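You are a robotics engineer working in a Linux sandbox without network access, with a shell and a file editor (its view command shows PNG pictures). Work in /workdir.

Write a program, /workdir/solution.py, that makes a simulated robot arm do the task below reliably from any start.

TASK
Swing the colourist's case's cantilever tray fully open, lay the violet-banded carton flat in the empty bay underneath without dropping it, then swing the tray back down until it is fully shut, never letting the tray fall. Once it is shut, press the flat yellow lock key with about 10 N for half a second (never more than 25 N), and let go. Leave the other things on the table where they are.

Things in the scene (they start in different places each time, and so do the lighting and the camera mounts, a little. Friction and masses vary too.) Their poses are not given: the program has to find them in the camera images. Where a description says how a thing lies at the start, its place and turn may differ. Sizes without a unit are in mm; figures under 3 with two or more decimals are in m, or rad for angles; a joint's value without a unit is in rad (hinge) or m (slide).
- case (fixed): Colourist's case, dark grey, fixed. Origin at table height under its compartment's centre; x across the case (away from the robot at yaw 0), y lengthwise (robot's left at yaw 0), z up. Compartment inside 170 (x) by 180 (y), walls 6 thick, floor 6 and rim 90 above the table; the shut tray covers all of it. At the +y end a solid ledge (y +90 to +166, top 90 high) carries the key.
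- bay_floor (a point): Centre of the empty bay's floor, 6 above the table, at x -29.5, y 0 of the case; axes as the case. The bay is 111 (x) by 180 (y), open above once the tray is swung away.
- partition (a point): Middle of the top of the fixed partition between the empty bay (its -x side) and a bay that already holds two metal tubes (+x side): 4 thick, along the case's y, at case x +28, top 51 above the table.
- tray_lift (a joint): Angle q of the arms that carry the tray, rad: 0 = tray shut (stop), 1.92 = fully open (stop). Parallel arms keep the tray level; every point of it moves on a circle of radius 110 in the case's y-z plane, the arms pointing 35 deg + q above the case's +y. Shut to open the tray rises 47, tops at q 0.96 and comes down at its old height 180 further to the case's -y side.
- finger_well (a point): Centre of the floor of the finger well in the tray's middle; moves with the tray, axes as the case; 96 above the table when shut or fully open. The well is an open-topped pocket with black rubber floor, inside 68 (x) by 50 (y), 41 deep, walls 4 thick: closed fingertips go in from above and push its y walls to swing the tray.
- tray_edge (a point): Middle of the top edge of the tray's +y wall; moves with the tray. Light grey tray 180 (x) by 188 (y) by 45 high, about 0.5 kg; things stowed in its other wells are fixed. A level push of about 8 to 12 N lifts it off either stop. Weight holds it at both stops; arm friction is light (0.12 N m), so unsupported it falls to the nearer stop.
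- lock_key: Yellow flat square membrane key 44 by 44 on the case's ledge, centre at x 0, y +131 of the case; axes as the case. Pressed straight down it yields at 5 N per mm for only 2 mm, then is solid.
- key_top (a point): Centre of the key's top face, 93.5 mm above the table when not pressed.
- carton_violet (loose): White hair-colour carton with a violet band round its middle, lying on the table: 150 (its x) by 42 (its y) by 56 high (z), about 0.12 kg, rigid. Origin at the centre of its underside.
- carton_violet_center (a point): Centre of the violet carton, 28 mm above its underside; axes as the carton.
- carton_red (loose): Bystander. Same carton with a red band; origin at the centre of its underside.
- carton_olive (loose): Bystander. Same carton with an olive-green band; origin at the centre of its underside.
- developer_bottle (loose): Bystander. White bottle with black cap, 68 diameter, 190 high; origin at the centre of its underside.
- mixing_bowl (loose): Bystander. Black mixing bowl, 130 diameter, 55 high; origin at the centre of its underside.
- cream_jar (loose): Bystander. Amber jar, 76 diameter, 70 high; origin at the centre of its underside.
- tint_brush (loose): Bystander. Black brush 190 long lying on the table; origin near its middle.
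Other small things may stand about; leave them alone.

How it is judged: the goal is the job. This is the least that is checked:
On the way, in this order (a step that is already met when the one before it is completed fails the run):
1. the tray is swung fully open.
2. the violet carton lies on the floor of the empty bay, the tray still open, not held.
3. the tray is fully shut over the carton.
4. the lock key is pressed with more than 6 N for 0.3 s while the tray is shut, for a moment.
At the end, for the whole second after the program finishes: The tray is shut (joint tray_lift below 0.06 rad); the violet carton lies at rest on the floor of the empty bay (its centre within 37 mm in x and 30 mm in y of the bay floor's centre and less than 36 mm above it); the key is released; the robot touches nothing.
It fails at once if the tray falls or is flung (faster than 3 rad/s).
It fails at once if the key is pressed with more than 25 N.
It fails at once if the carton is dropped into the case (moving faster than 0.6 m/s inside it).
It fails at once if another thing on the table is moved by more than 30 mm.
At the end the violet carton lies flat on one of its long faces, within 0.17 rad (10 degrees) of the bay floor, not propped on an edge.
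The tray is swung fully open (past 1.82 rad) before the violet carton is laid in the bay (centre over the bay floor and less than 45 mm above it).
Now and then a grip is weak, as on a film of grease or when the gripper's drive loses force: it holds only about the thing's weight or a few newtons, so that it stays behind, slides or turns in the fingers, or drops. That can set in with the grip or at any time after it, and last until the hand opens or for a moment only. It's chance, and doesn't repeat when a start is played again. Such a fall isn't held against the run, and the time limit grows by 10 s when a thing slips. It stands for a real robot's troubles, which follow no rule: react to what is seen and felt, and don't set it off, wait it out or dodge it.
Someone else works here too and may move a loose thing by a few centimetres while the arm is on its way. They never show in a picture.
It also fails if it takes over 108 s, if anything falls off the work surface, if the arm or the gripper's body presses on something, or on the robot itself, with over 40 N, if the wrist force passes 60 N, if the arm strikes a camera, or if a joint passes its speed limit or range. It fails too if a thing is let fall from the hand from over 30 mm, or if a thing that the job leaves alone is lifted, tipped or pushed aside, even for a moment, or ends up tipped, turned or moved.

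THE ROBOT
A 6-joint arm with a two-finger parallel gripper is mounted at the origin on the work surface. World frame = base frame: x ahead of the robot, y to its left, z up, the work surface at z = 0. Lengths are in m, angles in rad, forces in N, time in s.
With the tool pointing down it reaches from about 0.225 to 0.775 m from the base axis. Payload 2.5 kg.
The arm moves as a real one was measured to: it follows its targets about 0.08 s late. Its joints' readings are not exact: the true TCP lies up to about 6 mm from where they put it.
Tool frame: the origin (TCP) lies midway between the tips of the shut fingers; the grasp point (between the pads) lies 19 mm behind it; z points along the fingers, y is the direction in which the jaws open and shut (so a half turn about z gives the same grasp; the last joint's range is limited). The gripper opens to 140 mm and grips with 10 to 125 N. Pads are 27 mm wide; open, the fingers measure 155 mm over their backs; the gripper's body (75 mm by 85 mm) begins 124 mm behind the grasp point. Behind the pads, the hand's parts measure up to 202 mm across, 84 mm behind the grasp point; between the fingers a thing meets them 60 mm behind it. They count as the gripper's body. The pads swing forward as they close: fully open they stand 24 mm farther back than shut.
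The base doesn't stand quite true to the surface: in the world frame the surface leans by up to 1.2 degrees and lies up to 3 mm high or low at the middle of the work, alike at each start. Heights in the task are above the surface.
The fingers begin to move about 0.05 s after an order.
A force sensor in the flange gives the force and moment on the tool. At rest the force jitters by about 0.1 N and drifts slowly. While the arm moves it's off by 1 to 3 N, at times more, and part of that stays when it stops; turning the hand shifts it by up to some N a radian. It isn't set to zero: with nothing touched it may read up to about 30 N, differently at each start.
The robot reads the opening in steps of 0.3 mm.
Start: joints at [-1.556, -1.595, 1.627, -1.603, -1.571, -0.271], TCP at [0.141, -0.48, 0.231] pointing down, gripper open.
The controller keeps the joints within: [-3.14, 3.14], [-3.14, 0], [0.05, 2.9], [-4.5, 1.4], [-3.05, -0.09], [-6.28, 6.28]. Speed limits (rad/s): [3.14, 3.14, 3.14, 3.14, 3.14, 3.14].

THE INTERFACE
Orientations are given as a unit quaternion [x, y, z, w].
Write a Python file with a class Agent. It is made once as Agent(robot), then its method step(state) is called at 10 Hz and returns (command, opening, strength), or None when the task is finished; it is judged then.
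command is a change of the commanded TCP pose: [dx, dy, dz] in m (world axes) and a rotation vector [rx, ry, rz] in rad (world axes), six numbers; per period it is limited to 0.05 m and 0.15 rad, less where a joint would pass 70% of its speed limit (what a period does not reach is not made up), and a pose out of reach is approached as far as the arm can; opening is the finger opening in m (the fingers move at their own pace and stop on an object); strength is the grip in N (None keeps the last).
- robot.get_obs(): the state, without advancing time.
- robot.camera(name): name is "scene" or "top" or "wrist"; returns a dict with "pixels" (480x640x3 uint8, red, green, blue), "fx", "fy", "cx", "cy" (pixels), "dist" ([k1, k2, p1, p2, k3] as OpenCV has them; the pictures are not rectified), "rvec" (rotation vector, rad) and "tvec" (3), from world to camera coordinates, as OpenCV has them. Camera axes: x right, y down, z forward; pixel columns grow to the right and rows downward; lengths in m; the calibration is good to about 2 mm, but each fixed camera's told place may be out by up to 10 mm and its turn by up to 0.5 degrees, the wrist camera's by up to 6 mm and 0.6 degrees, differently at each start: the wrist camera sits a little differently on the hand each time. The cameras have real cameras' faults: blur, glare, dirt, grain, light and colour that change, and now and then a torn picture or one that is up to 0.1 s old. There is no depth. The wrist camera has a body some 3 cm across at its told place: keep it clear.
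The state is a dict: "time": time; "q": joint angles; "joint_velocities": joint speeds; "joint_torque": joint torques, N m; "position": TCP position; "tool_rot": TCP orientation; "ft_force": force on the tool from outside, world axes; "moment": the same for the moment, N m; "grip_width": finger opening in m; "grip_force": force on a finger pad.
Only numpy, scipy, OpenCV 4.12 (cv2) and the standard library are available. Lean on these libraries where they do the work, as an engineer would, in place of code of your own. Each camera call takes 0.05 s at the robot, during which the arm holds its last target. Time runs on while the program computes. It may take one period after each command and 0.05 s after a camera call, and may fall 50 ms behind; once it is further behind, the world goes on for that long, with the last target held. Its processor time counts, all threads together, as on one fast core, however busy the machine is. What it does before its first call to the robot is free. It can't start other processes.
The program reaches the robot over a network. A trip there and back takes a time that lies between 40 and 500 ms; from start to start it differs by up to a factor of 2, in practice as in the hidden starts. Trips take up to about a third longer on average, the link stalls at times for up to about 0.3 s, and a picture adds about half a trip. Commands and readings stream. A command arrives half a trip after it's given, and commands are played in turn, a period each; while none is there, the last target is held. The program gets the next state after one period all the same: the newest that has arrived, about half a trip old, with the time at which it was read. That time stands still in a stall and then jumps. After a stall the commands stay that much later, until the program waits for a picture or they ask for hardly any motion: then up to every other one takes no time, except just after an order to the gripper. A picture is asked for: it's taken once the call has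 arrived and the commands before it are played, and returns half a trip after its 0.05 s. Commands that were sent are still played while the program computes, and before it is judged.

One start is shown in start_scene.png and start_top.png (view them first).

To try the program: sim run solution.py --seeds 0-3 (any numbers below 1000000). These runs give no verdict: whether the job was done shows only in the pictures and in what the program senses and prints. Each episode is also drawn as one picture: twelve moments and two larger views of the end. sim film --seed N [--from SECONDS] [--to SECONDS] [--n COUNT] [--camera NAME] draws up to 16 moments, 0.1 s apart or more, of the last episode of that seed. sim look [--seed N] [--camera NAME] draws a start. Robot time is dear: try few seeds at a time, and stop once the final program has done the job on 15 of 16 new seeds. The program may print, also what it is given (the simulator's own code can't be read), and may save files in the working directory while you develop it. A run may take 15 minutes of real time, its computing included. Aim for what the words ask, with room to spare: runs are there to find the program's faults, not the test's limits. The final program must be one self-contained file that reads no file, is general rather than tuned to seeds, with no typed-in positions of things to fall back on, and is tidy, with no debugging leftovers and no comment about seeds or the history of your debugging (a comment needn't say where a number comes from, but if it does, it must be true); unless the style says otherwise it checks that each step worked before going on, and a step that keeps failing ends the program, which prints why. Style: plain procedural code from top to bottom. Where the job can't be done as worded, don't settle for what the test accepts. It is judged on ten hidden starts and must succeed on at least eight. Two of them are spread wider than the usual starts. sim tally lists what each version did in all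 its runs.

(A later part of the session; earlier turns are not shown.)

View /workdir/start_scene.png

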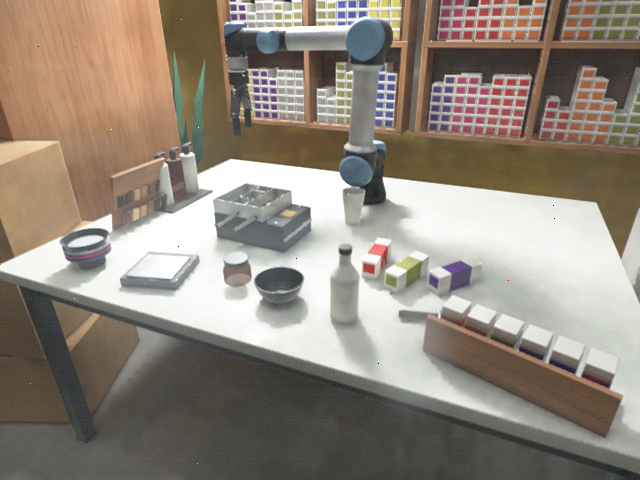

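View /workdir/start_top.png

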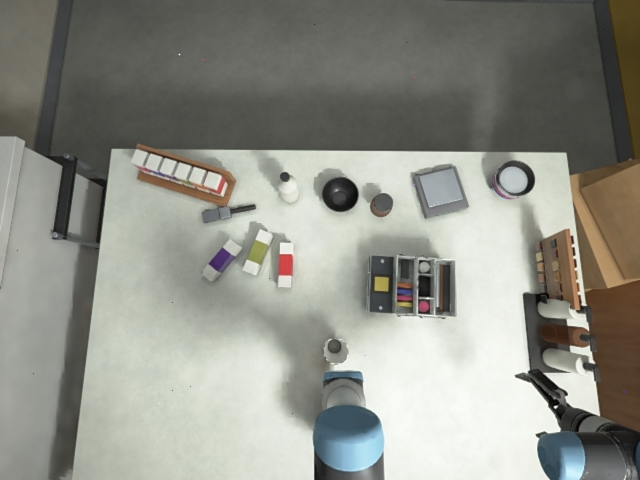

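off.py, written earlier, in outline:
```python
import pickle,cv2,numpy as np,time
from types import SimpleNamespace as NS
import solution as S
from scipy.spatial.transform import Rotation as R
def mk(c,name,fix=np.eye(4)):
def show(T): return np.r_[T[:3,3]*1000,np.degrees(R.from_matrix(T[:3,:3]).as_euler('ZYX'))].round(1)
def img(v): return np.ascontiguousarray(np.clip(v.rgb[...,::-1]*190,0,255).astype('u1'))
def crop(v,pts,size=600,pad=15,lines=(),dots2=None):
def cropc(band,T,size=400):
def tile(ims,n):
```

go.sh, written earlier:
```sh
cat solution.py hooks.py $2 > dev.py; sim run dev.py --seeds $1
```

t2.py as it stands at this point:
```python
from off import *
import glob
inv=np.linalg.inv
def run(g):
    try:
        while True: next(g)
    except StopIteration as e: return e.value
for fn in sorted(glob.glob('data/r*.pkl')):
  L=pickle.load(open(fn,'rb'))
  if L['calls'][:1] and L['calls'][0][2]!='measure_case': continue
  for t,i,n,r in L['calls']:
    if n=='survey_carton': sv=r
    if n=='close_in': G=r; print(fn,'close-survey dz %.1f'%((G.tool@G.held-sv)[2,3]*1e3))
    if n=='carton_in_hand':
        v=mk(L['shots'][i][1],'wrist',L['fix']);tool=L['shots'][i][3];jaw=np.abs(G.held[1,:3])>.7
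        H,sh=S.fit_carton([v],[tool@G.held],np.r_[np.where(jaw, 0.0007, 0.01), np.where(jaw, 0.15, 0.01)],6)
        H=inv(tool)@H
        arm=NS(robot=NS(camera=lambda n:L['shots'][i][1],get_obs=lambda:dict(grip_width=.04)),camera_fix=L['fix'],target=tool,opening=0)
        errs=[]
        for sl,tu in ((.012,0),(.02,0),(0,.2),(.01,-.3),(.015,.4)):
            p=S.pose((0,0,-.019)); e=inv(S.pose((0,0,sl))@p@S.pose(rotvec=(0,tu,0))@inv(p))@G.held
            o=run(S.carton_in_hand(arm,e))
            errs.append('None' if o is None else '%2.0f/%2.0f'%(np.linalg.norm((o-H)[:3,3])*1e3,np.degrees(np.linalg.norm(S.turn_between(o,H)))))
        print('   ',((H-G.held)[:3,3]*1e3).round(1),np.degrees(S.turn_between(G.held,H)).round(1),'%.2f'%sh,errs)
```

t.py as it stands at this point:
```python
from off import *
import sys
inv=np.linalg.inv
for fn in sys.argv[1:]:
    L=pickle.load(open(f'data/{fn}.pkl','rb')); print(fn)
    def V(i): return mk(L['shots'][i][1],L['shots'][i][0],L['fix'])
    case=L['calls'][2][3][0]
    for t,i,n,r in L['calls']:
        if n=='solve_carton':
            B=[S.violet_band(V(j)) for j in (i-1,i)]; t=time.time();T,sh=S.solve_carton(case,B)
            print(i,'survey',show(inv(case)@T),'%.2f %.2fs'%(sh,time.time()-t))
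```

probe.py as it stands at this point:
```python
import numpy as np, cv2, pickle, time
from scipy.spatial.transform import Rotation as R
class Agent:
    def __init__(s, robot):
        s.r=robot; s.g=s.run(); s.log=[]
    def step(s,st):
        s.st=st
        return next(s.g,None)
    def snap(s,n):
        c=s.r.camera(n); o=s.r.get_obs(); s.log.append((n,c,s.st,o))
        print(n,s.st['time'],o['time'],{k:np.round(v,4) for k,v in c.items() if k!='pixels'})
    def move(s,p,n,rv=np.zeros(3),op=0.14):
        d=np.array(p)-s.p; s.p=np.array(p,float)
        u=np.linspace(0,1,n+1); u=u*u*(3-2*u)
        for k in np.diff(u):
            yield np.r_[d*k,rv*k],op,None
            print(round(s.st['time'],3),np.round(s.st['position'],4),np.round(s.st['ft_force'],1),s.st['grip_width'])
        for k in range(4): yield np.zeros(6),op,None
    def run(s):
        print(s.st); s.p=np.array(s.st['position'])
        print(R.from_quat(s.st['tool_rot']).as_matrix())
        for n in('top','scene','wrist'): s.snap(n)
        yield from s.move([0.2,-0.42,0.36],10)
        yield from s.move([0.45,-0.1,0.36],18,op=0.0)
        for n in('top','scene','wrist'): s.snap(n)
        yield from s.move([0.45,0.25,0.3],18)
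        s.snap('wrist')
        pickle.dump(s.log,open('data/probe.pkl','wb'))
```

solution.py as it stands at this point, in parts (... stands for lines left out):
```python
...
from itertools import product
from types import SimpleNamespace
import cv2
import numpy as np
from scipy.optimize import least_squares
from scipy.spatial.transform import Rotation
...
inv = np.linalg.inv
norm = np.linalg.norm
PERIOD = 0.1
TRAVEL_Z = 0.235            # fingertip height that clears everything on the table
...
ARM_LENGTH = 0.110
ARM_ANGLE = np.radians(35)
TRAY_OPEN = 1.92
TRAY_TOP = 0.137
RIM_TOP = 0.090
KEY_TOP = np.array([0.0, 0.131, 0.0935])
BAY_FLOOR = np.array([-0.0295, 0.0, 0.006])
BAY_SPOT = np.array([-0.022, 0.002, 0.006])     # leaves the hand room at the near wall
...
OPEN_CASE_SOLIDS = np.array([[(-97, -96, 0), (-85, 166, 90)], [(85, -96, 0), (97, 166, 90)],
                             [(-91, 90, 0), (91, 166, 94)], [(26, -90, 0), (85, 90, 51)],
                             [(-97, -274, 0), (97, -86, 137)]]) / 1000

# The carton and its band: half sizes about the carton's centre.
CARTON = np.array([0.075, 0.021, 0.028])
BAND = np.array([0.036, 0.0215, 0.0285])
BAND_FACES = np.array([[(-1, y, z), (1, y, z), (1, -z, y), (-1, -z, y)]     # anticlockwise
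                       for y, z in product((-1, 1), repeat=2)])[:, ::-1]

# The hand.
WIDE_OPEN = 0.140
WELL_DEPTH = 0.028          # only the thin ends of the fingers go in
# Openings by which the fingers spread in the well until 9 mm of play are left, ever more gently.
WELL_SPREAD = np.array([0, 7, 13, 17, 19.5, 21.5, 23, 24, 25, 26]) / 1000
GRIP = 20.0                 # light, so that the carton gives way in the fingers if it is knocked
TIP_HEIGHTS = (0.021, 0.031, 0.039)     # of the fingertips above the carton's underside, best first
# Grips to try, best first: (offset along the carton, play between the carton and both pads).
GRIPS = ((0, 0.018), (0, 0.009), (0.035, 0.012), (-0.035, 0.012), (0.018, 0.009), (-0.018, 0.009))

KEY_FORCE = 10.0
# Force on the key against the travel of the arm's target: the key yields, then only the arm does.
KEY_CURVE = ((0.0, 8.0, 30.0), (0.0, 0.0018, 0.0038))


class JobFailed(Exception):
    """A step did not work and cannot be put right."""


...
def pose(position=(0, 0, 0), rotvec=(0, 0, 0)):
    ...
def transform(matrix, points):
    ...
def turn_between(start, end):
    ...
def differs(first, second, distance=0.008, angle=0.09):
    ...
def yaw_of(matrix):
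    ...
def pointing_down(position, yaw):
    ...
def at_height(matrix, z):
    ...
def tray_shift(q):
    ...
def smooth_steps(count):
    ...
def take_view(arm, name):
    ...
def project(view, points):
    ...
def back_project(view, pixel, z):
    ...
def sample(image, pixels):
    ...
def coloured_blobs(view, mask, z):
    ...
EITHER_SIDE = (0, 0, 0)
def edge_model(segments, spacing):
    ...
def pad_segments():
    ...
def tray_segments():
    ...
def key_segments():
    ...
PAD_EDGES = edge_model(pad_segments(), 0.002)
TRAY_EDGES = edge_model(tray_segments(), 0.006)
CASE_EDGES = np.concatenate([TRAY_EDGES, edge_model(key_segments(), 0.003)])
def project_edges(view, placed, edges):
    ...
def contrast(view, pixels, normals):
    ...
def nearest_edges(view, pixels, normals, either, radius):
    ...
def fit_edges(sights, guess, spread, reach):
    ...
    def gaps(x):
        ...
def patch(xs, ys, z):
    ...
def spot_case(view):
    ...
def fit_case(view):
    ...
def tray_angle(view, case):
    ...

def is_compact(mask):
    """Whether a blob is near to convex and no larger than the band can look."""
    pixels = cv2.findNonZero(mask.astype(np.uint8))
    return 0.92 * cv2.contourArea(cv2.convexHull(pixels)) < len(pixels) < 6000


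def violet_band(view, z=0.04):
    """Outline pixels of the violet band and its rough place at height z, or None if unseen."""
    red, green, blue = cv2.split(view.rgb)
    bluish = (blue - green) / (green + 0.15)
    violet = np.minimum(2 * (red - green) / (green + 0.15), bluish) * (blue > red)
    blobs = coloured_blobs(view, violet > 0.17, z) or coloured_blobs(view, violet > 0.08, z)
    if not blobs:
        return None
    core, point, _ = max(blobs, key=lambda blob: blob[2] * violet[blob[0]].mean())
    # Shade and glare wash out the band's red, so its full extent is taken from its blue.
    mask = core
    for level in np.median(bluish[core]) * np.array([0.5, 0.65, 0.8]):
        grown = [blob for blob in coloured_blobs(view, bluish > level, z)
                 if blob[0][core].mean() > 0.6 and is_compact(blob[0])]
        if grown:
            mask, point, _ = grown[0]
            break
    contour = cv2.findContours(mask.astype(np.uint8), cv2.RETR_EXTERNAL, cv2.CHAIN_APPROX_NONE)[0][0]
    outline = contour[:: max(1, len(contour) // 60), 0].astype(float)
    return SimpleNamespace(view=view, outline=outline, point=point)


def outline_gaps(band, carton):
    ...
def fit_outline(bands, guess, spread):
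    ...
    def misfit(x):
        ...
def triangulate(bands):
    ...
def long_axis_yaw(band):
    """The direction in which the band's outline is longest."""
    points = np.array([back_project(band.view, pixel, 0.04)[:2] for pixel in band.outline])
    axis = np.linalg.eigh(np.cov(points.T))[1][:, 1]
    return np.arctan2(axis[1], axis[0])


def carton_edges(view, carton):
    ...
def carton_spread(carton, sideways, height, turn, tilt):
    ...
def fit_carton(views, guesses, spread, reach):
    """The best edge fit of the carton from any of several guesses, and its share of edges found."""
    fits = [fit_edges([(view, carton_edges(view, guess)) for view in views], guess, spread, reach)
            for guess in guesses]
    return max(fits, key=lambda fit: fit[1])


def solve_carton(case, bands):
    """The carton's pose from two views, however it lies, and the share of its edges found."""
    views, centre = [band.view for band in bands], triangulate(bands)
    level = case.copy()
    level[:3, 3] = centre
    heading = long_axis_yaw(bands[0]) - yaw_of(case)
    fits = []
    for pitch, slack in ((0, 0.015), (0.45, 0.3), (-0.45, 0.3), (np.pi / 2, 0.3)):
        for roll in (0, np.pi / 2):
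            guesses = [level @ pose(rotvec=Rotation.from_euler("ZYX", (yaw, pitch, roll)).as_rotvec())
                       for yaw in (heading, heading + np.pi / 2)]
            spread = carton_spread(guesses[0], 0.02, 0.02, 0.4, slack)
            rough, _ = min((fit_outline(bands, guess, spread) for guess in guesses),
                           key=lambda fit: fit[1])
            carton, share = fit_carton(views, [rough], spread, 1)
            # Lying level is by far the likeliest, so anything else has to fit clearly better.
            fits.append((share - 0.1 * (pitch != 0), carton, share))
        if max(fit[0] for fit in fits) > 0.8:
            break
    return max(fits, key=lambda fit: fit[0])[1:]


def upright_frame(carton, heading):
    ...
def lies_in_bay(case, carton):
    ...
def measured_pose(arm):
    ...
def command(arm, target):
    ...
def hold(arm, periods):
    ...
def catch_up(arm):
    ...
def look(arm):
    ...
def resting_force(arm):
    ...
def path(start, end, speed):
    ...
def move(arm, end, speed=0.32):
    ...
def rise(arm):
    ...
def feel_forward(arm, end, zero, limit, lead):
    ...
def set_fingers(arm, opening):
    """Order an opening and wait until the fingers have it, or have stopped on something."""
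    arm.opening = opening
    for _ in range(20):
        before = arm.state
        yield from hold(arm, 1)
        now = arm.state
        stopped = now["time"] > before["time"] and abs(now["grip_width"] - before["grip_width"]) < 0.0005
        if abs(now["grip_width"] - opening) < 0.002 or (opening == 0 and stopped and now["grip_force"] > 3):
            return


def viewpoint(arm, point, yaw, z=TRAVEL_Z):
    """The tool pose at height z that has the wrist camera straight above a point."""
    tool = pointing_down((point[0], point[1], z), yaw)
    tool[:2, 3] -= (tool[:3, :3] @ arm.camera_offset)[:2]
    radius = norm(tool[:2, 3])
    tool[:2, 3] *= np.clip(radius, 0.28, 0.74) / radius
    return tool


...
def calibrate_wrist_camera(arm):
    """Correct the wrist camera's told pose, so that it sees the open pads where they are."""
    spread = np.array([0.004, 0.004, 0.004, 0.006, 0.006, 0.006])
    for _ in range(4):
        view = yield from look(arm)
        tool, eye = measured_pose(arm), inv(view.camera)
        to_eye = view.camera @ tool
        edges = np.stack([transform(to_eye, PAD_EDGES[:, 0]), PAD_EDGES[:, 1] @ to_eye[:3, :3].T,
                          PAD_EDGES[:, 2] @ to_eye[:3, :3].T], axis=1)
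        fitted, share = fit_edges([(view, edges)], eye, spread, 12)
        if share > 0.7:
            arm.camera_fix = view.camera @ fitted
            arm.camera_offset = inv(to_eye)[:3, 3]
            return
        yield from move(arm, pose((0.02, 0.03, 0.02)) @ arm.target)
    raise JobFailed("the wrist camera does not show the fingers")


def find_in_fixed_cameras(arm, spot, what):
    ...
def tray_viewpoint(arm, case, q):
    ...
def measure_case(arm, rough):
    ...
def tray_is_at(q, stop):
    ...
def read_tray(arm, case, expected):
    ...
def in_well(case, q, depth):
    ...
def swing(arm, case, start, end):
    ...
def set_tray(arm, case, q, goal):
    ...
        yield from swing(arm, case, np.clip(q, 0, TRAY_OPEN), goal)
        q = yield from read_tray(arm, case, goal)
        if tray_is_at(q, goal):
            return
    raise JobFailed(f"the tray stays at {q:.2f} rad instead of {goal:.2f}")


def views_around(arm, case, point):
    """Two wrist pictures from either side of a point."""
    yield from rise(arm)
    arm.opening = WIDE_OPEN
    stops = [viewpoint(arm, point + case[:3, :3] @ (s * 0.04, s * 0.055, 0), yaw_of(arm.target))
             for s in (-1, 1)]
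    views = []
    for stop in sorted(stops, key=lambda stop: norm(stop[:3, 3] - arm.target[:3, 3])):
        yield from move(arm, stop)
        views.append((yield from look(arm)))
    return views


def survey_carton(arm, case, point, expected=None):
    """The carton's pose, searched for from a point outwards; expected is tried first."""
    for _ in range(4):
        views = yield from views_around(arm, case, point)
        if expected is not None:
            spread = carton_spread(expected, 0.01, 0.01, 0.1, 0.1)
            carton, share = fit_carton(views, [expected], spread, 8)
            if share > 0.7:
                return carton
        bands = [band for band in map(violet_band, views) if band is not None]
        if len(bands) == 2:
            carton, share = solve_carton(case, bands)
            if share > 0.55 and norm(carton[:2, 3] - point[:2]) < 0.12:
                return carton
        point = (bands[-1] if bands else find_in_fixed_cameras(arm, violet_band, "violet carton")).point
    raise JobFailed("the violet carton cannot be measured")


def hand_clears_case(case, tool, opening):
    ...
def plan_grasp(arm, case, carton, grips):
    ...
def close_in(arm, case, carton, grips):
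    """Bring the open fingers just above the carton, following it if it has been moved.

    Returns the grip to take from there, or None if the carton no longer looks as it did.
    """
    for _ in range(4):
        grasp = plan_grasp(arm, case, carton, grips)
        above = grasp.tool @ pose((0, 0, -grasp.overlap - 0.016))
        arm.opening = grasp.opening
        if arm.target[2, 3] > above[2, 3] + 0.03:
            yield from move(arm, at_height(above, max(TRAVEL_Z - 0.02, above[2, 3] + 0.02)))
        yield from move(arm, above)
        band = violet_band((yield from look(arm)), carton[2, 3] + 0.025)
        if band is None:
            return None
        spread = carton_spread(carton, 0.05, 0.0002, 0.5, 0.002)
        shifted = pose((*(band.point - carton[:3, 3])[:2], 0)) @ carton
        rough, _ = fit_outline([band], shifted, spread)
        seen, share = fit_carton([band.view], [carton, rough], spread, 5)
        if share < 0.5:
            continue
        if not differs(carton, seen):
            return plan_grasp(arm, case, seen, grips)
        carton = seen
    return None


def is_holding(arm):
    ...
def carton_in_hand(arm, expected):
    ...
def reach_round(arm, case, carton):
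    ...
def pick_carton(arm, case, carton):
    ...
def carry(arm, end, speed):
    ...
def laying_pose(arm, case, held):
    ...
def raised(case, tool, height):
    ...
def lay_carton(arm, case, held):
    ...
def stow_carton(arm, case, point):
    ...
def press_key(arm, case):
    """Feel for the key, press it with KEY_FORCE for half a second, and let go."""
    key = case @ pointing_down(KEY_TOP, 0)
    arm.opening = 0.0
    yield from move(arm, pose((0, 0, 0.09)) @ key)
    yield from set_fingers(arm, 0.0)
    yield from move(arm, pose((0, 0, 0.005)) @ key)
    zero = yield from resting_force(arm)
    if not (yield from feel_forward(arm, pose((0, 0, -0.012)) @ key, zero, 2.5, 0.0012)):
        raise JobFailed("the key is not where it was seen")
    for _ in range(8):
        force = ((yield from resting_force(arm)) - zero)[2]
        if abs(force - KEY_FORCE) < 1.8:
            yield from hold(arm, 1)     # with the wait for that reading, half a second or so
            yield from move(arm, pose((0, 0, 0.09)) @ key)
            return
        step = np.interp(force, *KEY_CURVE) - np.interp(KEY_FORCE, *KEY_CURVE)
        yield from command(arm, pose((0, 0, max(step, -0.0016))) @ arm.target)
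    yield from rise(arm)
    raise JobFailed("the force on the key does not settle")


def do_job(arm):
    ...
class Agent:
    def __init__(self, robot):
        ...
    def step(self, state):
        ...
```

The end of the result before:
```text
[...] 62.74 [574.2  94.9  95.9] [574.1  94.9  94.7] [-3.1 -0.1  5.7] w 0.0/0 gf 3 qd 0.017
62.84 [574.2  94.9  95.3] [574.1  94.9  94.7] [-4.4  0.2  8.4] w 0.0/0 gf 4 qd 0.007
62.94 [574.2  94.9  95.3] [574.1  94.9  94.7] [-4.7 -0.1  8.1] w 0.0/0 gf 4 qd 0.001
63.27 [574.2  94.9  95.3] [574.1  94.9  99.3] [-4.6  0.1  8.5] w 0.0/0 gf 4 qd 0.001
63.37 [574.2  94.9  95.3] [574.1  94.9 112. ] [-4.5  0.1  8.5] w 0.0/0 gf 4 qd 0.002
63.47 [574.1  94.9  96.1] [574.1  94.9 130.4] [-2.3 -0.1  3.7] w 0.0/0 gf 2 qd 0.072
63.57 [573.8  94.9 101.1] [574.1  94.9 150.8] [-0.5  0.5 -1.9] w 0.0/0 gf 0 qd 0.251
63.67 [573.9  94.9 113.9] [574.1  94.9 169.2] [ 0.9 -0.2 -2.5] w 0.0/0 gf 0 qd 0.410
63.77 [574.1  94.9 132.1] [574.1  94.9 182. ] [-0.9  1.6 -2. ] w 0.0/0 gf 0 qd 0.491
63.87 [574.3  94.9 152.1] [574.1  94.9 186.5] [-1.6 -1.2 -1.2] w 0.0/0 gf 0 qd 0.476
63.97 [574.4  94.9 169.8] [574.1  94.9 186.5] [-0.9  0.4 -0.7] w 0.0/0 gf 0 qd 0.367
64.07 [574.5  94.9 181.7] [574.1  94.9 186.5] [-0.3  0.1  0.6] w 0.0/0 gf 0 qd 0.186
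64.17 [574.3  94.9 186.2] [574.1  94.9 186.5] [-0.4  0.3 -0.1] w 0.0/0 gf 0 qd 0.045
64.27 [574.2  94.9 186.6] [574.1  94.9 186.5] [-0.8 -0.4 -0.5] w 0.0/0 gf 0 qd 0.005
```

```bash
cd /workdir; python3 - <<'E'
s=open('solution.py').read()
def rep(a,b):
    global s
    assert s.count(a)==1,(a,s.count(a)); s=s.replace(a,b)
rep("((0.0, 8.0, 30.0), (0.0, 0.0018, 0.0038))","((0.0, 9.0, 30.0), (0.0, 0.0022, 0.0041))")
rep("abs(force - KEY_FORCE) < 1.8","abs(force - KEY_FORCE) < 1.5")
rep('''            if share > 0.55 and norm(carton[:2, 3] - point[:2]) < 0.12:
''','''            above_table = (inv(case) @ carton)[2, 3] > CARTON[1] - 0.01
            if share > 0.55 and above_table and norm(carton[:2, 3] - point[:2]) < 0.12:
''')
rep('''def viewpoint(arm, point, yaw, z=TRAVEL_Z):
    """The tool pose at height z that has the wrist camera straight above a point."""
    tool = pointing_down((point[0], point[1], z), yaw)''','''def viewpoint(arm, point, yaw):
    """The tool pose at travel height that has the wrist camera straight above a point."""
    tool = pointing_down((point[0], point[1], TRAVEL_Z), yaw)''')
rep('''        stopped = now["time"] > before["time"] and abs(now["grip_width"] - before["grip_width"]) < 0.0005
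        if abs(now["grip_width"] - opening) < 0.002 or (opening == 0 and stopped and now["grip_force"] > 3):
''','''        still = now["time"] > before["time"] and abs(now["grip_width"] - before["grip_width"]) < 0.0005
        gripping = opening == 0 and still and now["grip_force"] > 3
        if gripping or abs(now["grip_width"] - opening) < 0.002:
''')
open('solution.py','w').write(s)
E
sim run solution.py --seeds 2000-2007
```

```text
seed 2000: ran (50.31 s, 0.57 s of it while the program computed)
  peaks (forces smoothed over 0.04 s; joint_speed as a share of its limit): {'wrist_N': 9.02, 'joint_speed': 0.4}; upsets: ['carton_violet was moved 18 mm at 18.2 s']
  printed:
    The carton is not in the bay yet: trying again.
    The carton is not in the bay yet: trying again.
    The carton is not in the bay yet: trying again.
    The carton is not in the bay yet: trying again.
    The carton is not in the bay yet: trying again.
    Stopped: the carton cannot be laid in the bay.
seed 2001: ran (66.47 s, 0.11 s of it while the program computed)
  peaks (forces smoothed over 0.04 s; joint_speed as a share of its limit): {'wrist_N': 17.08, 'joint_speed': 0.39}
  printed:
    Done: the carton is in the bay, the tray is shut and the key has been pressed.
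seed 2002: ran (64.11 s, 0.09 s of it while the program computed)
  peaks (forces smoothed over 0.04 s; joint_speed as a share of its limit): {'wrist_N': 22.12, 'joint_speed': 0.41}
  printed:
    Done: the carton is in the bay, the tray is shut and the key has been pressed.
seed 2003: ran (62.24 s, 0.19 s of it while the program computed)
  peaks (forces smoothed over 0.04 s; joint_speed as a share of its limit): {'wrist_N': 13.18, 'joint_speed': 0.5}
  printed:
    Done: the carton is in the bay, the tray is shut and the key has been pressed.
seed 2004: ran (62.89 s, 0.44 s of it while the program computed)
  peaks (forces smoothed over 0.04 s; joint_speed as a share of its limit): {'wrist_N': 22.22, 'joint_speed': 0.38}; upsets: ['carton_violet was moved 35 mm at 18.8 s']
  printed:
    Done: the carton is in the bay, the tray is shut and the key has been pressed.
seed 2005: ran (64.28 s, 0.78 s of it while the program computed)
  peaks (forces smoothed over 0.04 s; joint_speed as a share of its limit): {'wrist_N': 25.18, 'joint_speed': 0.51}; upsets: ['carton_violet was moved 27 mm at 23.6 s']
  printed:
    Done: the carton is in the bay, the tray is shut and the key has been pressed.
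seed 2006: ran (67.28 s, 0.13 s of it while the program computed)
  peaks (forces smoothed over 0.04 s; joint_speed as a share of its limit): {'wrist_N': 13.22, 'joint_speed': 0.4}; upsets: ['carton_violet was moved 24 mm at 20.0 s']
  printed:
    Done: the carton is in the bay, the tray is shut and the key has been pressed.
seed 2007: ran (66.69 s, 0.61 s of it while the program computed)
  peaks (forces smoothed over 0.04 s; joint_speed as a share of its limit): {'wrist_N': 32.06, 'joint_speed': 0.41}; upsets: ['carton_violet was moved 34 mm at 20.4 s']
  printed:
    Done: the carton is in the bay, the tray is shut and the key has been pressed.
seed 2000 drawn, picture: /workdir/pics/film_37_2000.png
seed 2001 drawn, picture: /workdir/pics/film_37_2001.png
seed 2002 drawn, picture: /workdir/pics/film_37_2002.png
seed 2003 drawn, picture: /workdir/pics/film_37_2003.png
seed 2004 drawn, picture: /workdir/pics/film_37_2004.png
seed 2005 drawn, picture: /workdir/pics/film_37_2005.png
seed 2006 drawn, picture: /workdir/pics/film_37_2006.png
seed 2007 drawn, picture: /workdir/pics/film_37_2007.png
8 run
```

```bash
cd /workdir; bash go.sh 2000 > o.txt; head -20 o.txt; f=$(grep -o 'data/r.*pkl' o.txt); cat > t2.py <<E
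from off import *
L=pickle.load(open('$f','rb'));ims=[]
for i in (7,8,9,10,11,12):
    v=mk(L['shots'][i][1],L['shots'][i][0],L['fix']); im=img(v); b=S.violet_band(v,.06)
    if b is not None:
        for p in b.outline: im[int(p[1]),int(p[0])]=(0,255,255)
    ims.append(im)
tile(ims,3)
E
python3 t2.py
```

View /workdir/m.png

```text
seed 2000: ran (50.32 s, 0.57 s of it while the program computed)
  peaks (forces smoothed over 0.04 s; joint_speed as a share of its limit): {'wrist_N': 9.02, 'joint_speed': 0.4}; upsets: ['carton_violet was moved 18 mm at 18.2 s']
  printed:
    data/r62041.pkl
      4.5 #4 measure_case -> [548.5, -42.5, 0.4, 11.3, -1.4, 0.7] | w 140.1 gf 0
      7.6 #5 feel_forward -> False | w 0.0 gf 0
     16.5 #6 tray_angle -> 1.950 | w 140.1 gf 0
     20.5 #8 survey_carton -> [625.1, 267.8, 34.5, 79.3, -1.7, -0.7] | w 140.1 gf 0
     23.6 #9 close_in -> None | w 60.3 gf 0
     23.6 #9 pick_carton -> None | w 60.3 gf 0
     26.7 #11 survey_carton -> [623.6, 266.8, 34.7, 78.7, -0.2, -1.8] | w 140.1 gf 0
     26.7 #11 lies_in_bay -> False | w 140.1 gf 0
    The carton is not in the bay yet: trying again.
     29.1 #12 close_in -> None | w 60.6 gf 0
     29.1 #12 pick_carton -> None | w 60.6 gf 0
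     32.2 #14 survey_carton -> [623.9, 267.4, 34.1, 79.0, -1.7, -0.9] | w 140.1 gf 0
     32.2 #14 lies_in_bay -> False | w 140.1 gf 0
    The carton is not in the bay yet: trying again.
     34.6 #15 close_in -> None | w 60.0 gf 0
     34.6 #15 pick_carton -> None | w 60.0 gf 0
```

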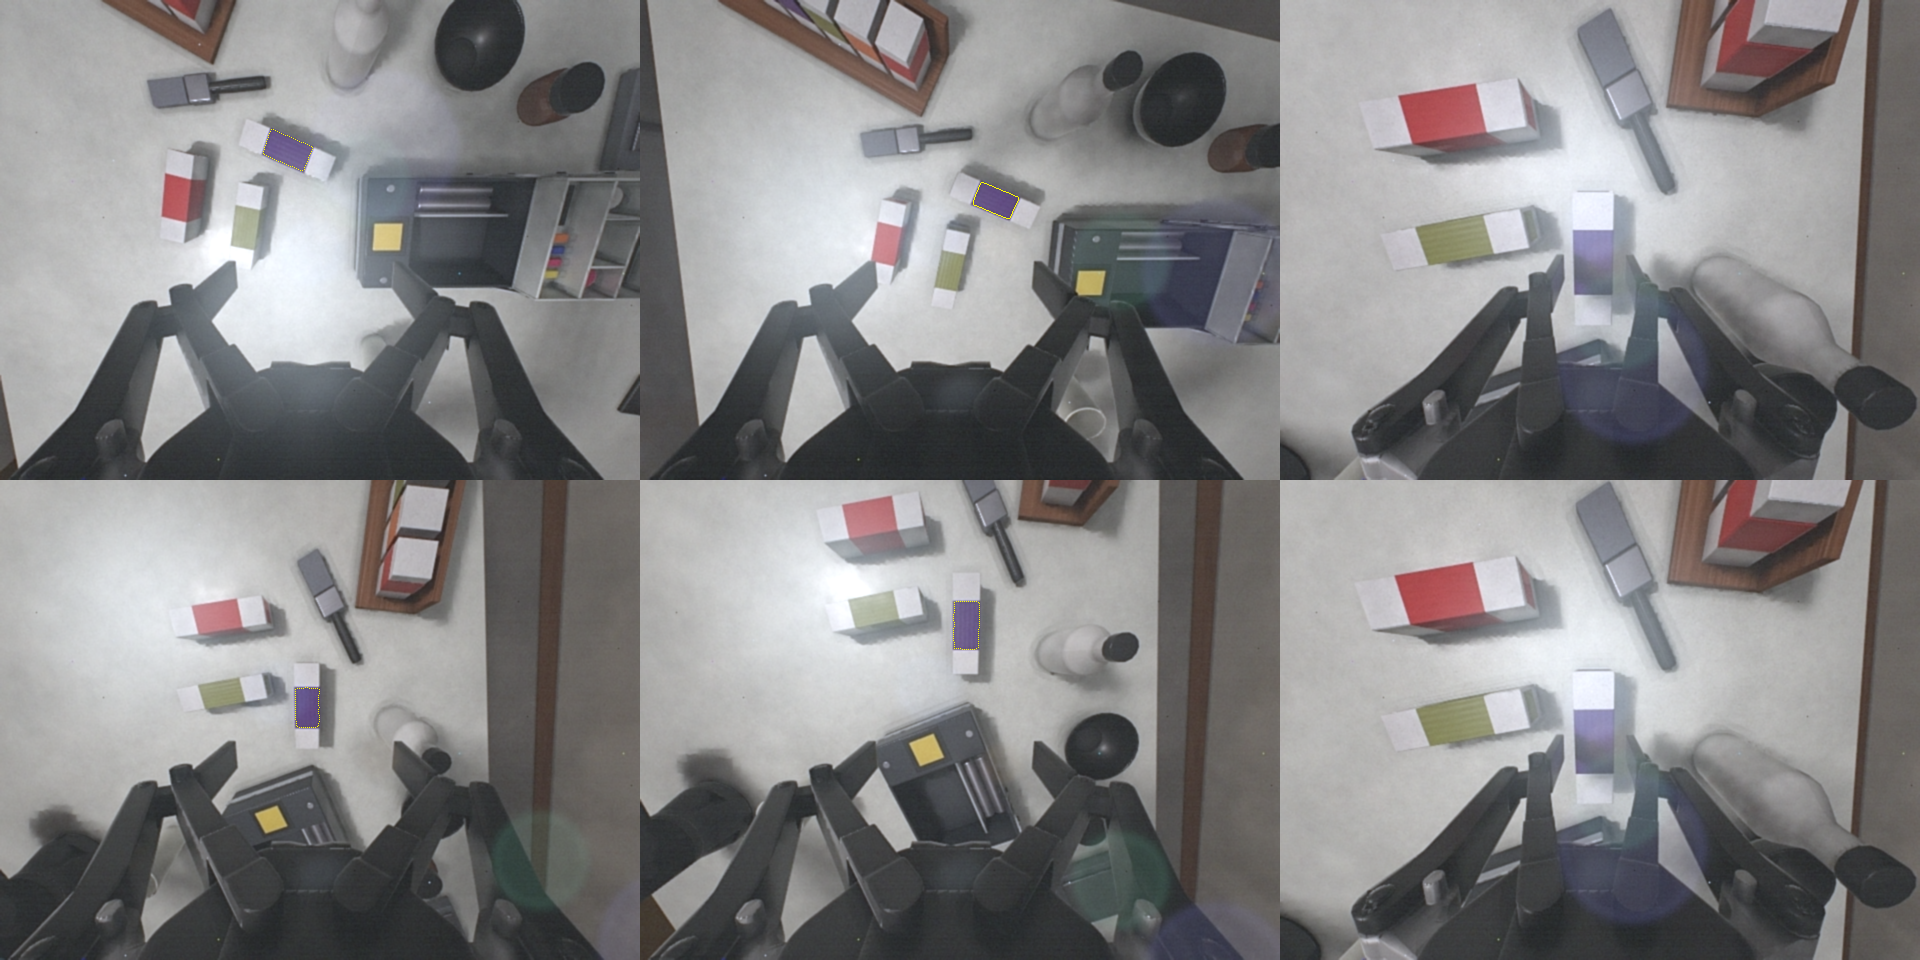

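```bash
cd /workdir; python3 - <<'E'
s=open('solution.py').read()
def rep(a,b):
    global s
    assert s.count(a)==1,(a,s.count(a)); s=s.replace(a,b)
def block(a,b,new):
    global s
    i=s.index(a); j=s.index(b,i); s=s[:i]+new+s[j:]
block("        band = violet_band((yield from look(arm)), carton","        if share < 0.5:\n            continue\n        if not differs(carton",'''        seen, share = refind_carton((yield from look(arm)), carton)
''')
rep("def solve_carton(",'''def refind_carton(view, carton):
    """The carton's pose from its edges alone, if it may have been slid by a few centimetres."""
    spread = carton_spread(carton, 0.05, 0.0002, 0.5, 0.002)
    fits = []
    for turn in (0, 0.12, -0.12, 0.26, -0.26):
        guess = pose(rotvec=(0, 0, turn)) @ carton
        guess[:3, 3] = carton[:3, 3]
        fits.append(fit_carton([view], [guess], spread, 40))
        if fits[-1][1] > 0.7:
            break
    return max(fits, key=lambda fit: fit[1])


def solve_carton(''')
block("def violet_band","    # Shade and glare",'''def violet_band(view):
    """Outline pixels of the violet band and its rough place, or None if it is not seen."""
    red, green, blue = cv2.split(view.rgb)
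    bluish = (blue - green) / (green + 0.15)
    violet = np.minimum(2 * (red - green) / (green + 0.15), bluish) * (blue > red)
    # The most violet patch of about the band's size; lens flares are larger or paler.
    blobs = [blob for level in (0.17, 0.07) for blob in coloured_blobs(view, violet > level, BAND_Z)
             if blob[2] < 0.014]
    if not blobs:
        return None
    core, point, _ = max(blobs, key=lambda blob: min(blob[2], 0.0025) * violet[blob[0]].mean())
''')
rep("coloured_blobs(view, bluish > level, z)","coloured_blobs(view, bluish > level, BAND_Z)")
rep("pixel, 0.04)[:2]","pixel, BAND_Z)[:2]")
rep("BAND_FACES = np","BAND_Z = 0.04               # height at which the band is taken to be until it is measured\nBAND_FACES = np")
rep('''def views_around(arm, case, point):
    """Two wrist pictures from either side of a point."""''','''def views_around(arm, point, offset):
    """Two wrist pictures, from an offset on either side of a point."""''')
rep('''    stops = [viewpoint(arm, point + case[:3, :3] @ (s * 0.04, s * 0.055, 0), yaw_of(arm.target))
             for s in (-1, 1)]''','''    stops = [viewpoint(arm, point + s * offset, yaw_of(arm.target)) for s in (-1, 1)]''')
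rep('''    for _ in range(4):
        views = yield from views_around(arm, case, point)''','''    # Each try is made from other places, since glare depends on where the camera is.
    for x, y in ((0.04, 0.055), (-0.04, 0.055), (0.02, 0.08), (-0.06, 0.02)):
        views = yield from views_around(arm, point, case[:3, :3] @ (x, y, 0))''')
open('solution.py','w').write(s)
E
cat > t2.py <<'E'
from off import *
import glob
inv=np.linalg.inv
for fn in sorted(glob.glob('data/r*.pkl')):
  L=pickle.load(open(fn,'rb'))
  if not L['calls'] or L['calls'][0][2]!='measure_case': continue
  def V(i): return mk(L['shots'][i][1],L['shots'][i][0],L['fix'])
  case=L['calls'][0][3]; first=True
  for t,i,n,r in L['calls']:
    if n=='survey_carton':
        sv,si=r,i; B=[S.violet_band(V(j)) for j in (i-1,i)]
        T,sh=S.solve_carton(case,B) if all(B) else (np.eye(4),0)
        o='%s %d survey d=%.1f %.2f'%(fn,i,np.linalg.norm((T-r)[:3,3])*1e3,sh)
        if first: o+=' top %.0f'%(1e3*np.linalg.norm((S.violet_band(V(2)).point-r[:3,3])[:2])); first=False
        print(o)
    if n=='close_in':
        t0=time.time();T,sh=S.refind_carton(V(si+1),sv); print('      close',((T-sv)[:3,3]*1e3).round(1),None if r is None else ((T-r.tool@r.held)[:3,3]*1e3).round(1),'%.2f %.2fs'%(sh,time.time()-t0))
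L=pickle.load(open('data/probe.pkl','rb'))
for i in range(1,13):
    c=dict(L[0][1]);c['pixels']=cv2.imread(f'pics/look_{i}.png')[...,::-1].copy();print(S.violet_band(mk(c,'top')).outline.mean(0).round(),end='')
print(S.violet_band(mk(L[1][1],'scene')).point)
E
python3 t2.py
```

```text
data/r23569.pkl 8 survey d=0.0 0.95 top 8
      close [-0.7 -3.1 -0. ] [ 0.   0.1 -0.1] 0.97 0.15s
data/r26962.pkl 8 survey d=0.0 0.76 top 18
      close [-0.9 -1.9 -0. ] [ 0. -0. -0.] 0.80 0.12s
data/r26962.pkl 13 survey d=0.0 0.70
      close [-1.1 -1.7 -0. ] [ 0. -0.  0.] 0.85 0.12s
data/r26962.pkl 19 survey d=0.0 0.91
data/r31437.pkl 8 survey d=0.0 0.86 top 9
      close [-0.7 -2.1 -0.1] [0. 0. 0.] 0.92 0.15s
data/r31437.pkl 14 survey d=0.0 0.90
data/r43260.pkl 8 survey d=0.0 0.81 top 7
      close [ 7.7 11.   0.2] [ 1.2 -0.4  1. ] 0.78 0.15s
data/r43260.pkl 13 survey d=0.0 0.90
data/r52301.pkl 8 survey d=0.0 0.83 top 20
      close [-1.1 -2.  -0.2] [-0.  0. -0.] 0.98 0.13s
data/r52301.pkl 14 survey d=0.0 0.94
data/r56505.pkl 10 survey d=0.1 0.80 top 26
      close [-1.3 -1.7 -1. ] [0. 0. 0.] 0.96 0.13s
data/r56505.pkl 16 survey d=0.2 0.84
data/r62041.pkl 8 survey d=0.0 0.96 top 21
      close [-2.6 -2.2 -0.2] None 0.98 0.15s
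data/r62041.pkl 11 survey d=0.0 0.90
      close [-0.5 -0.7 -0. ] None 0.96 0.12s
data/r62041.pkl 14 survey d=0.0 0.94
      close [-1.3 -1.6 -0. ] None 0.99 0.12s
data/r62041.pkl 17 survey d=0.0 0.89
      close [-0.9 -1.2 -0.1] None 0.97 0.15s
data/r62041.pkl 20 survey d=0.0 0.92
      close [-0.8 -2.7 -0.1] None 0.99 0.14s
data/r62041.pkl 23 survey d=0.0 0.88
Traceback (most recent call last):
  File "/workdir/t2.py", line 17, in <module>
    t0=time.time();T,sh=S.refind_carton(V(si+1),sv); print('      close',((T-sv)[:3,3]*1e3).round(1),None if r is None else ((T-r.tool@r.held)[:3,3]*1e3).round(1),'%.2f %.2fs'%(sh,time.time()-t0))
                                        ~^^^^^^
  File "/workdir/t2.py", line 7, in V
    def V(i): return mk(L['shots'][i][1],L['shots'][i][0],L['fix'])
                        ~~~~~~~~~~^^^
IndexError: list index out of range
```

```bash
cd /workdir; sed -i "s/!='measure_case': continue/!='measure_case' or 'survey_carton' not in [c[2] for c in L['calls']]: continue/" t2.py; python3 t2.py | tail -n +30
```

```text
data/r62041.pkl 23 survey d=0.0 0.88
data/r67387.pkl 8 survey d=0.0 0.75 top 4
      close [ 15.  -11.2   0.3] [ 0.5 -1.1  4.4] 0.74 0.13s
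data/r67387.pkl 15 survey d=0.0 0.89
data/r71613.pkl 8 survey d=0.0 0.86 top 2
      close [-0.4 -3.4  0. ] [ 0.  0. -0.] 0.97 0.12s
data/r71613.pkl 13 survey d=0.0 0.90
      close [-0.2 -1.4  0.1] [0. 0. 0.] 0.96 0.13s
data/r71613.pkl 18 survey d=0.0 0.92
      close [-0.2 -1.4  0.1] [ 0. -0.  0.] 0.97 0.14s
data/r71613.pkl 24 survey d=0.1 0.89
data/r76252.pkl 8 survey d=0.0 0.86 top 4
      close [-20.9 -12.9   0.8] [ 0.6 -0.2  0.4] 0.82 0.14s
data/r76252.pkl 15 survey d=0.0 0.83
      close [-1.8 -0.9  2.4] [ 0.  0. -0.] 0.91 0.20s
data/r76252.pkl 21 survey d=0.1 0.89
data/r84648.pkl 8 survey d=0.0 0.82 top 7
      close [-1.5 -2.9 -0.1] [ 0.8 -0.4  2.9] 0.80 0.11s
      close [-1.5 -2.9 -0.1] [ 0.8 -0.2  2.8] 0.80 0.12s
data/r84648.pkl 15 survey d=0.0 0.92
[276. 262.][245. 266.][231. 294.][265. 259.][226. 293.][261. 269.][273. 295.][269. 293.][311. 256.][272. 285.][243. 305.][303. 296.][0.5804 0.2376 0.04  ]
```

```bash
cd /workdir; cat > t3.py <<'E'
from off import *
import glob
rng=np.random.default_rng(0);bad=n_=0
for fn in sorted(glob.glob('data/r*.pkl')):
  L=pickle.load(open(fn,'rb'))
  if 'survey_carton' not in [c[2] for c in L['calls']]: continue
  t,i,n,r=[c for c in L['calls'] if c[2]=='close_in'][0]
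  if r is None: continue
  v=mk(L['shots'][i][1],'wrist',L['fix']);T=r.tool@r.held
  for a in np.arange(6)*1.047+rng.random():
    g=S.pose(rotvec=(0,0,rng.uniform(-.15,.15)))@T; g[:3,3]=T[:3,3]+.036*np.array([np.cos(a),np.sin(a),0])
    F,sh=S.refind_carton(v,g);e=np.linalg.norm((F-T)[:2,3])*1e3;n_+=1
    if e>3 or sh<.5: bad+=1;print(fn,round(e,1),round(sh,2),'moved',round(np.linalg.norm((F-g)[:2,3])*1e3))
print(bad,n_)
E
python3 t3.py; sim run solution.py --seeds 2000,3000-3007 | grep -v drawn
```

```text
data/r26962.pkl 3.9 0.57 moved 37
data/r31437.pkl 8.5 0.68 moved 28
data/r43260.pkl 8.7 0.62 moved 29
data/r52301.pkl 5.0 0.52 moved 41
data/r52301.pkl 33.6 0.57 moved 13
data/r56505.pkl 3.9 0.69 moved 40
data/r67387.pkl 3.1 0.79 moved 39
data/r67387.pkl 27.7 0.48 moved 12
data/r67387.pkl 0.3 0.47 moved 36
data/r71613.pkl 8.7 0.69 moved 30
data/r76252.pkl 34.7 0.56 moved 3
data/r84648.pkl 4.9 0.51 moved 41
data/r84648.pkl 12.2 0.59 moved 24
13 60
seed 2000: ran (61.66 s, 0.17 s of it while the program computed)
  peaks (forces smoothed over 0.04 s; joint_speed as a share of its limit): {'wrist_N': 27.36, 'joint_speed': 0.4}; upsets: ['carton_violet was moved 18 mm at 18.2 s']
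  printed:
    Done: the carton is in the bay, the tray is shut and the key has been pressed.
seed 3000: ran (64.91 s, 0.62 s of it while the program computed)
  peaks (forces smoothed over 0.04 s; joint_speed as a share of its limit): {'wrist_N': 15.06, 'joint_speed': 0.53}; upsets: ['carton_violet was moved 17 mm at 20.3 s']
  printed:
    Done: the carton is in the bay, the tray is shut and the key has been pressed.
seed 3001: ran (67.55 s, 0.16 s of it while the program computed)
  peaks (forces smoothed over 0.04 s; joint_speed as a share of its limit): {'wrist_N': 11.47, 'joint_speed': 0.4}
  printed:
    Done: the carton is in the bay, the tray is shut and the key has been pressed.
seed 3002: ran (66.99 s, 0.22 s of it while the program computed)
  peaks (forces smoothed over 0.04 s; joint_speed as a share of its limit): {'wrist_N': 12.29, 'joint_speed': 0.48}
  printed:
    Done: the carton is in the bay, the tray is shut and the key has been pressed.
seed 3003: ran (64.86 s, 0.17 s of it while the program computed)
  peaks (forces smoothed over 0.04 s; joint_speed as a share of its limit): {'wrist_N': 17.88, 'joint_speed': 0.39}
  printed:
    Done: the carton is in the bay, the tray is shut and the key has been pressed.
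seed 3004: ran (66.73 s, 0.54 s of it while the program computed)
  peaks (forces smoothed over 0.04 s; joint_speed as a share of its limit): {'wrist_N': 22.3, 'joint_speed': 0.49}
  printed:
    Done: the carton is in the bay, the tray is shut and the key has been pressed.
seed 3005: ran (63.13 s, 0.38 s of it while the program computed)
  peaks (forces smoothed over 0.04 s; joint_speed as a share of its limit): {'wrist_N': 19.96, 'joint_speed': 0.39}; upsets: ['carton_violet was moved 35 mm at 22.0 s']
  printed:
    Done: the carton is in the bay, the tray is shut and the key has been pressed.
seed 3006: ran (66.73 s, 0.23 s of it while the program computed)
  peaks (forces smoothed over 0.04 s; joint_speed as a share of its limit): {'wrist_N': 12.58, 'joint_speed': 0.47}; upsets: ['carton_violet was moved 27 mm at 21.9 s']
  printed:
    Done: the carton is in the bay, the tray is shut and the key has been pressed.
seed 3007: ran (30.02 s, 0.18 s of it while the program computed)
  peaks (forces smoothed over 0.04 s; joint_speed as a share of its limit): {'wrist_N': 11.72, 'joint_speed': 0.26}
  printed:
    Stopped: the violet carton cannot be measured.
9 run
```

```bash
cd /workdir; bash go.sh 3007 > o.txt; head -20 o.txt; f=$(grep -o 'data/r.*pkl' o.txt); cat > t4.py <<E
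from off import *
L=pickle.load(open('$f','rb'));ims=[];B=[];case=L['calls'][0][3]
for i in (2,7,8,9,10,11):
    v=mk(L['shots'][i][1],L['shots'][i][0],L['fix']); im=img(v); b=S.violet_band(v);B.append(b)
    if b is not None:
        print(i,b.point)
        for p in b.outline: cv2.circle(im,(int(p[0]),int(p[1])),1,(0,255,255))
    ims.append(im)
tile(ims,3)
if all(B[1:3]): T,sh=S.solve_carton(case,B[1:3]);print(show(T),sh)
E
python3 t4.py
```

View /workdir/m.png

```text
seed 3007: ran (30.09 s, 0.26 s of it while the program computed)
  peaks (forces smoothed over 0.04 s; joint_speed as a share of its limit): {'wrist_N': 11.76, 'joint_speed': 0.26}
  printed:
    data/r8002.pkl
      4.7 #4 measure_case -> [525.6, -38.0, 0.7, 4.0, -1.5, 1.3] | w 140.1 gf 0
      8.0 #5 feel_forward -> False | w 0.0 gf 0
     16.8 #6 tray_angle -> 1.960 | w 140.1 gf 0
    Stopped: the violet carton cannot be measured.
seed 3007 drawn, picture: /workdir/pics/film_48_3007.png
1 run
2 [0.5651 0.352  0.04  ]
7 [0.5643 0.3541 0.04  ]
9 [0.5651 0.3493 0.04  ]
11 [0.5632 0.3552 0.04  ]
```

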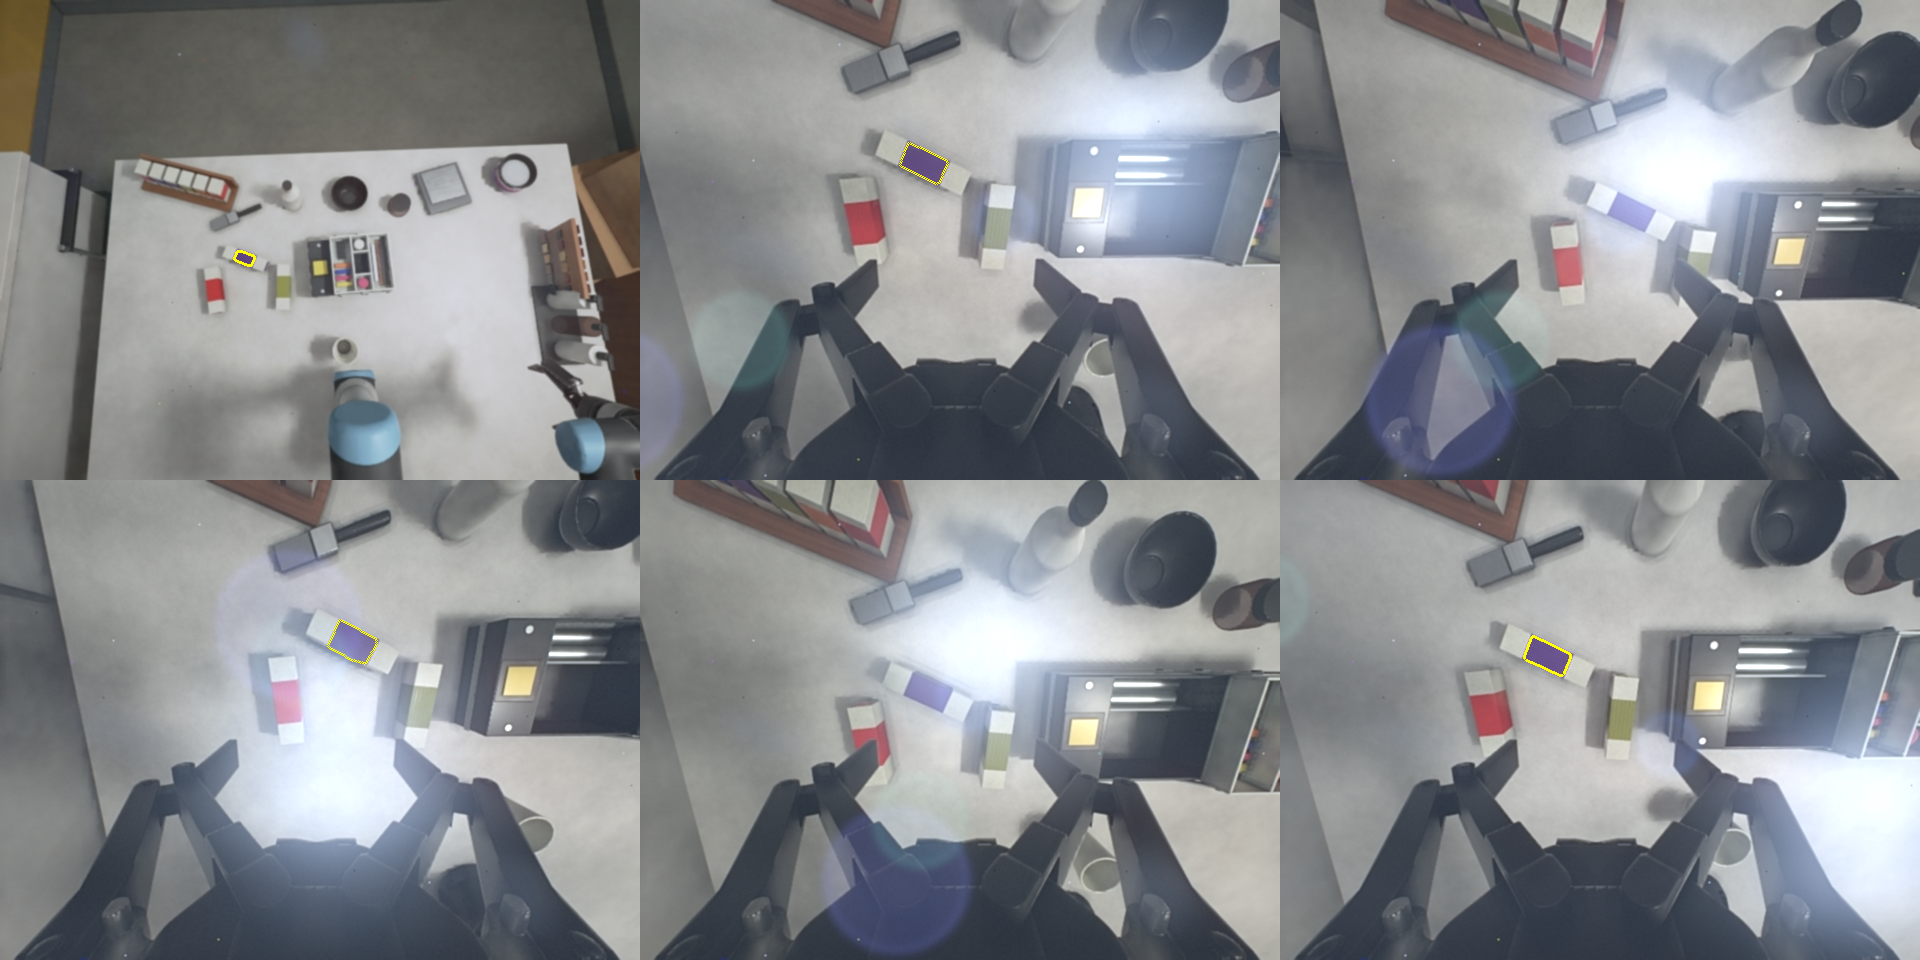

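```bash
cd /workdir; cat > t4.py <<E
from off import *
for f,i,(x,y) in (('r8002',8,(350,211)),('r8002',10,(288,211)),('r62041',9,(313,255))):
  L=pickle.load(open(f'data/{f}.pkl','rb'))
  v=mk(L['shots'][i][1],'wrist',L['fix']);print(L['shots'][i][1]['pixels'][y-3:y+3,x-3:x+3].mean((0,1)),v.rgb[y-3:y+3,x-3:x+3].mean((0,1)),v.rgb[y-33:y-27,x-3:x+3].mean((0,1)),v.rgb[y+27:y+33,x-3:x+3].mean((0,1)))
E
python3 t4.py
```

```text
[ 91.4167  90.5556 108.0556] [0.8872 0.9054 1.2005] [1.2777 1.3148 1.4036] [1.1475 1.178  1.2654]
[85.1667 82.0556 97.7222] [0.7889 0.7892 1.0289] [1.2023 1.2454 1.3009] [1.1038 1.1263 1.1429]
[95.3333 85.9167 97.2778] [0.774  0.7467 0.953 ] [1.2532 1.2745 1.3498] [0.545  0.5877 0.661 ]
```

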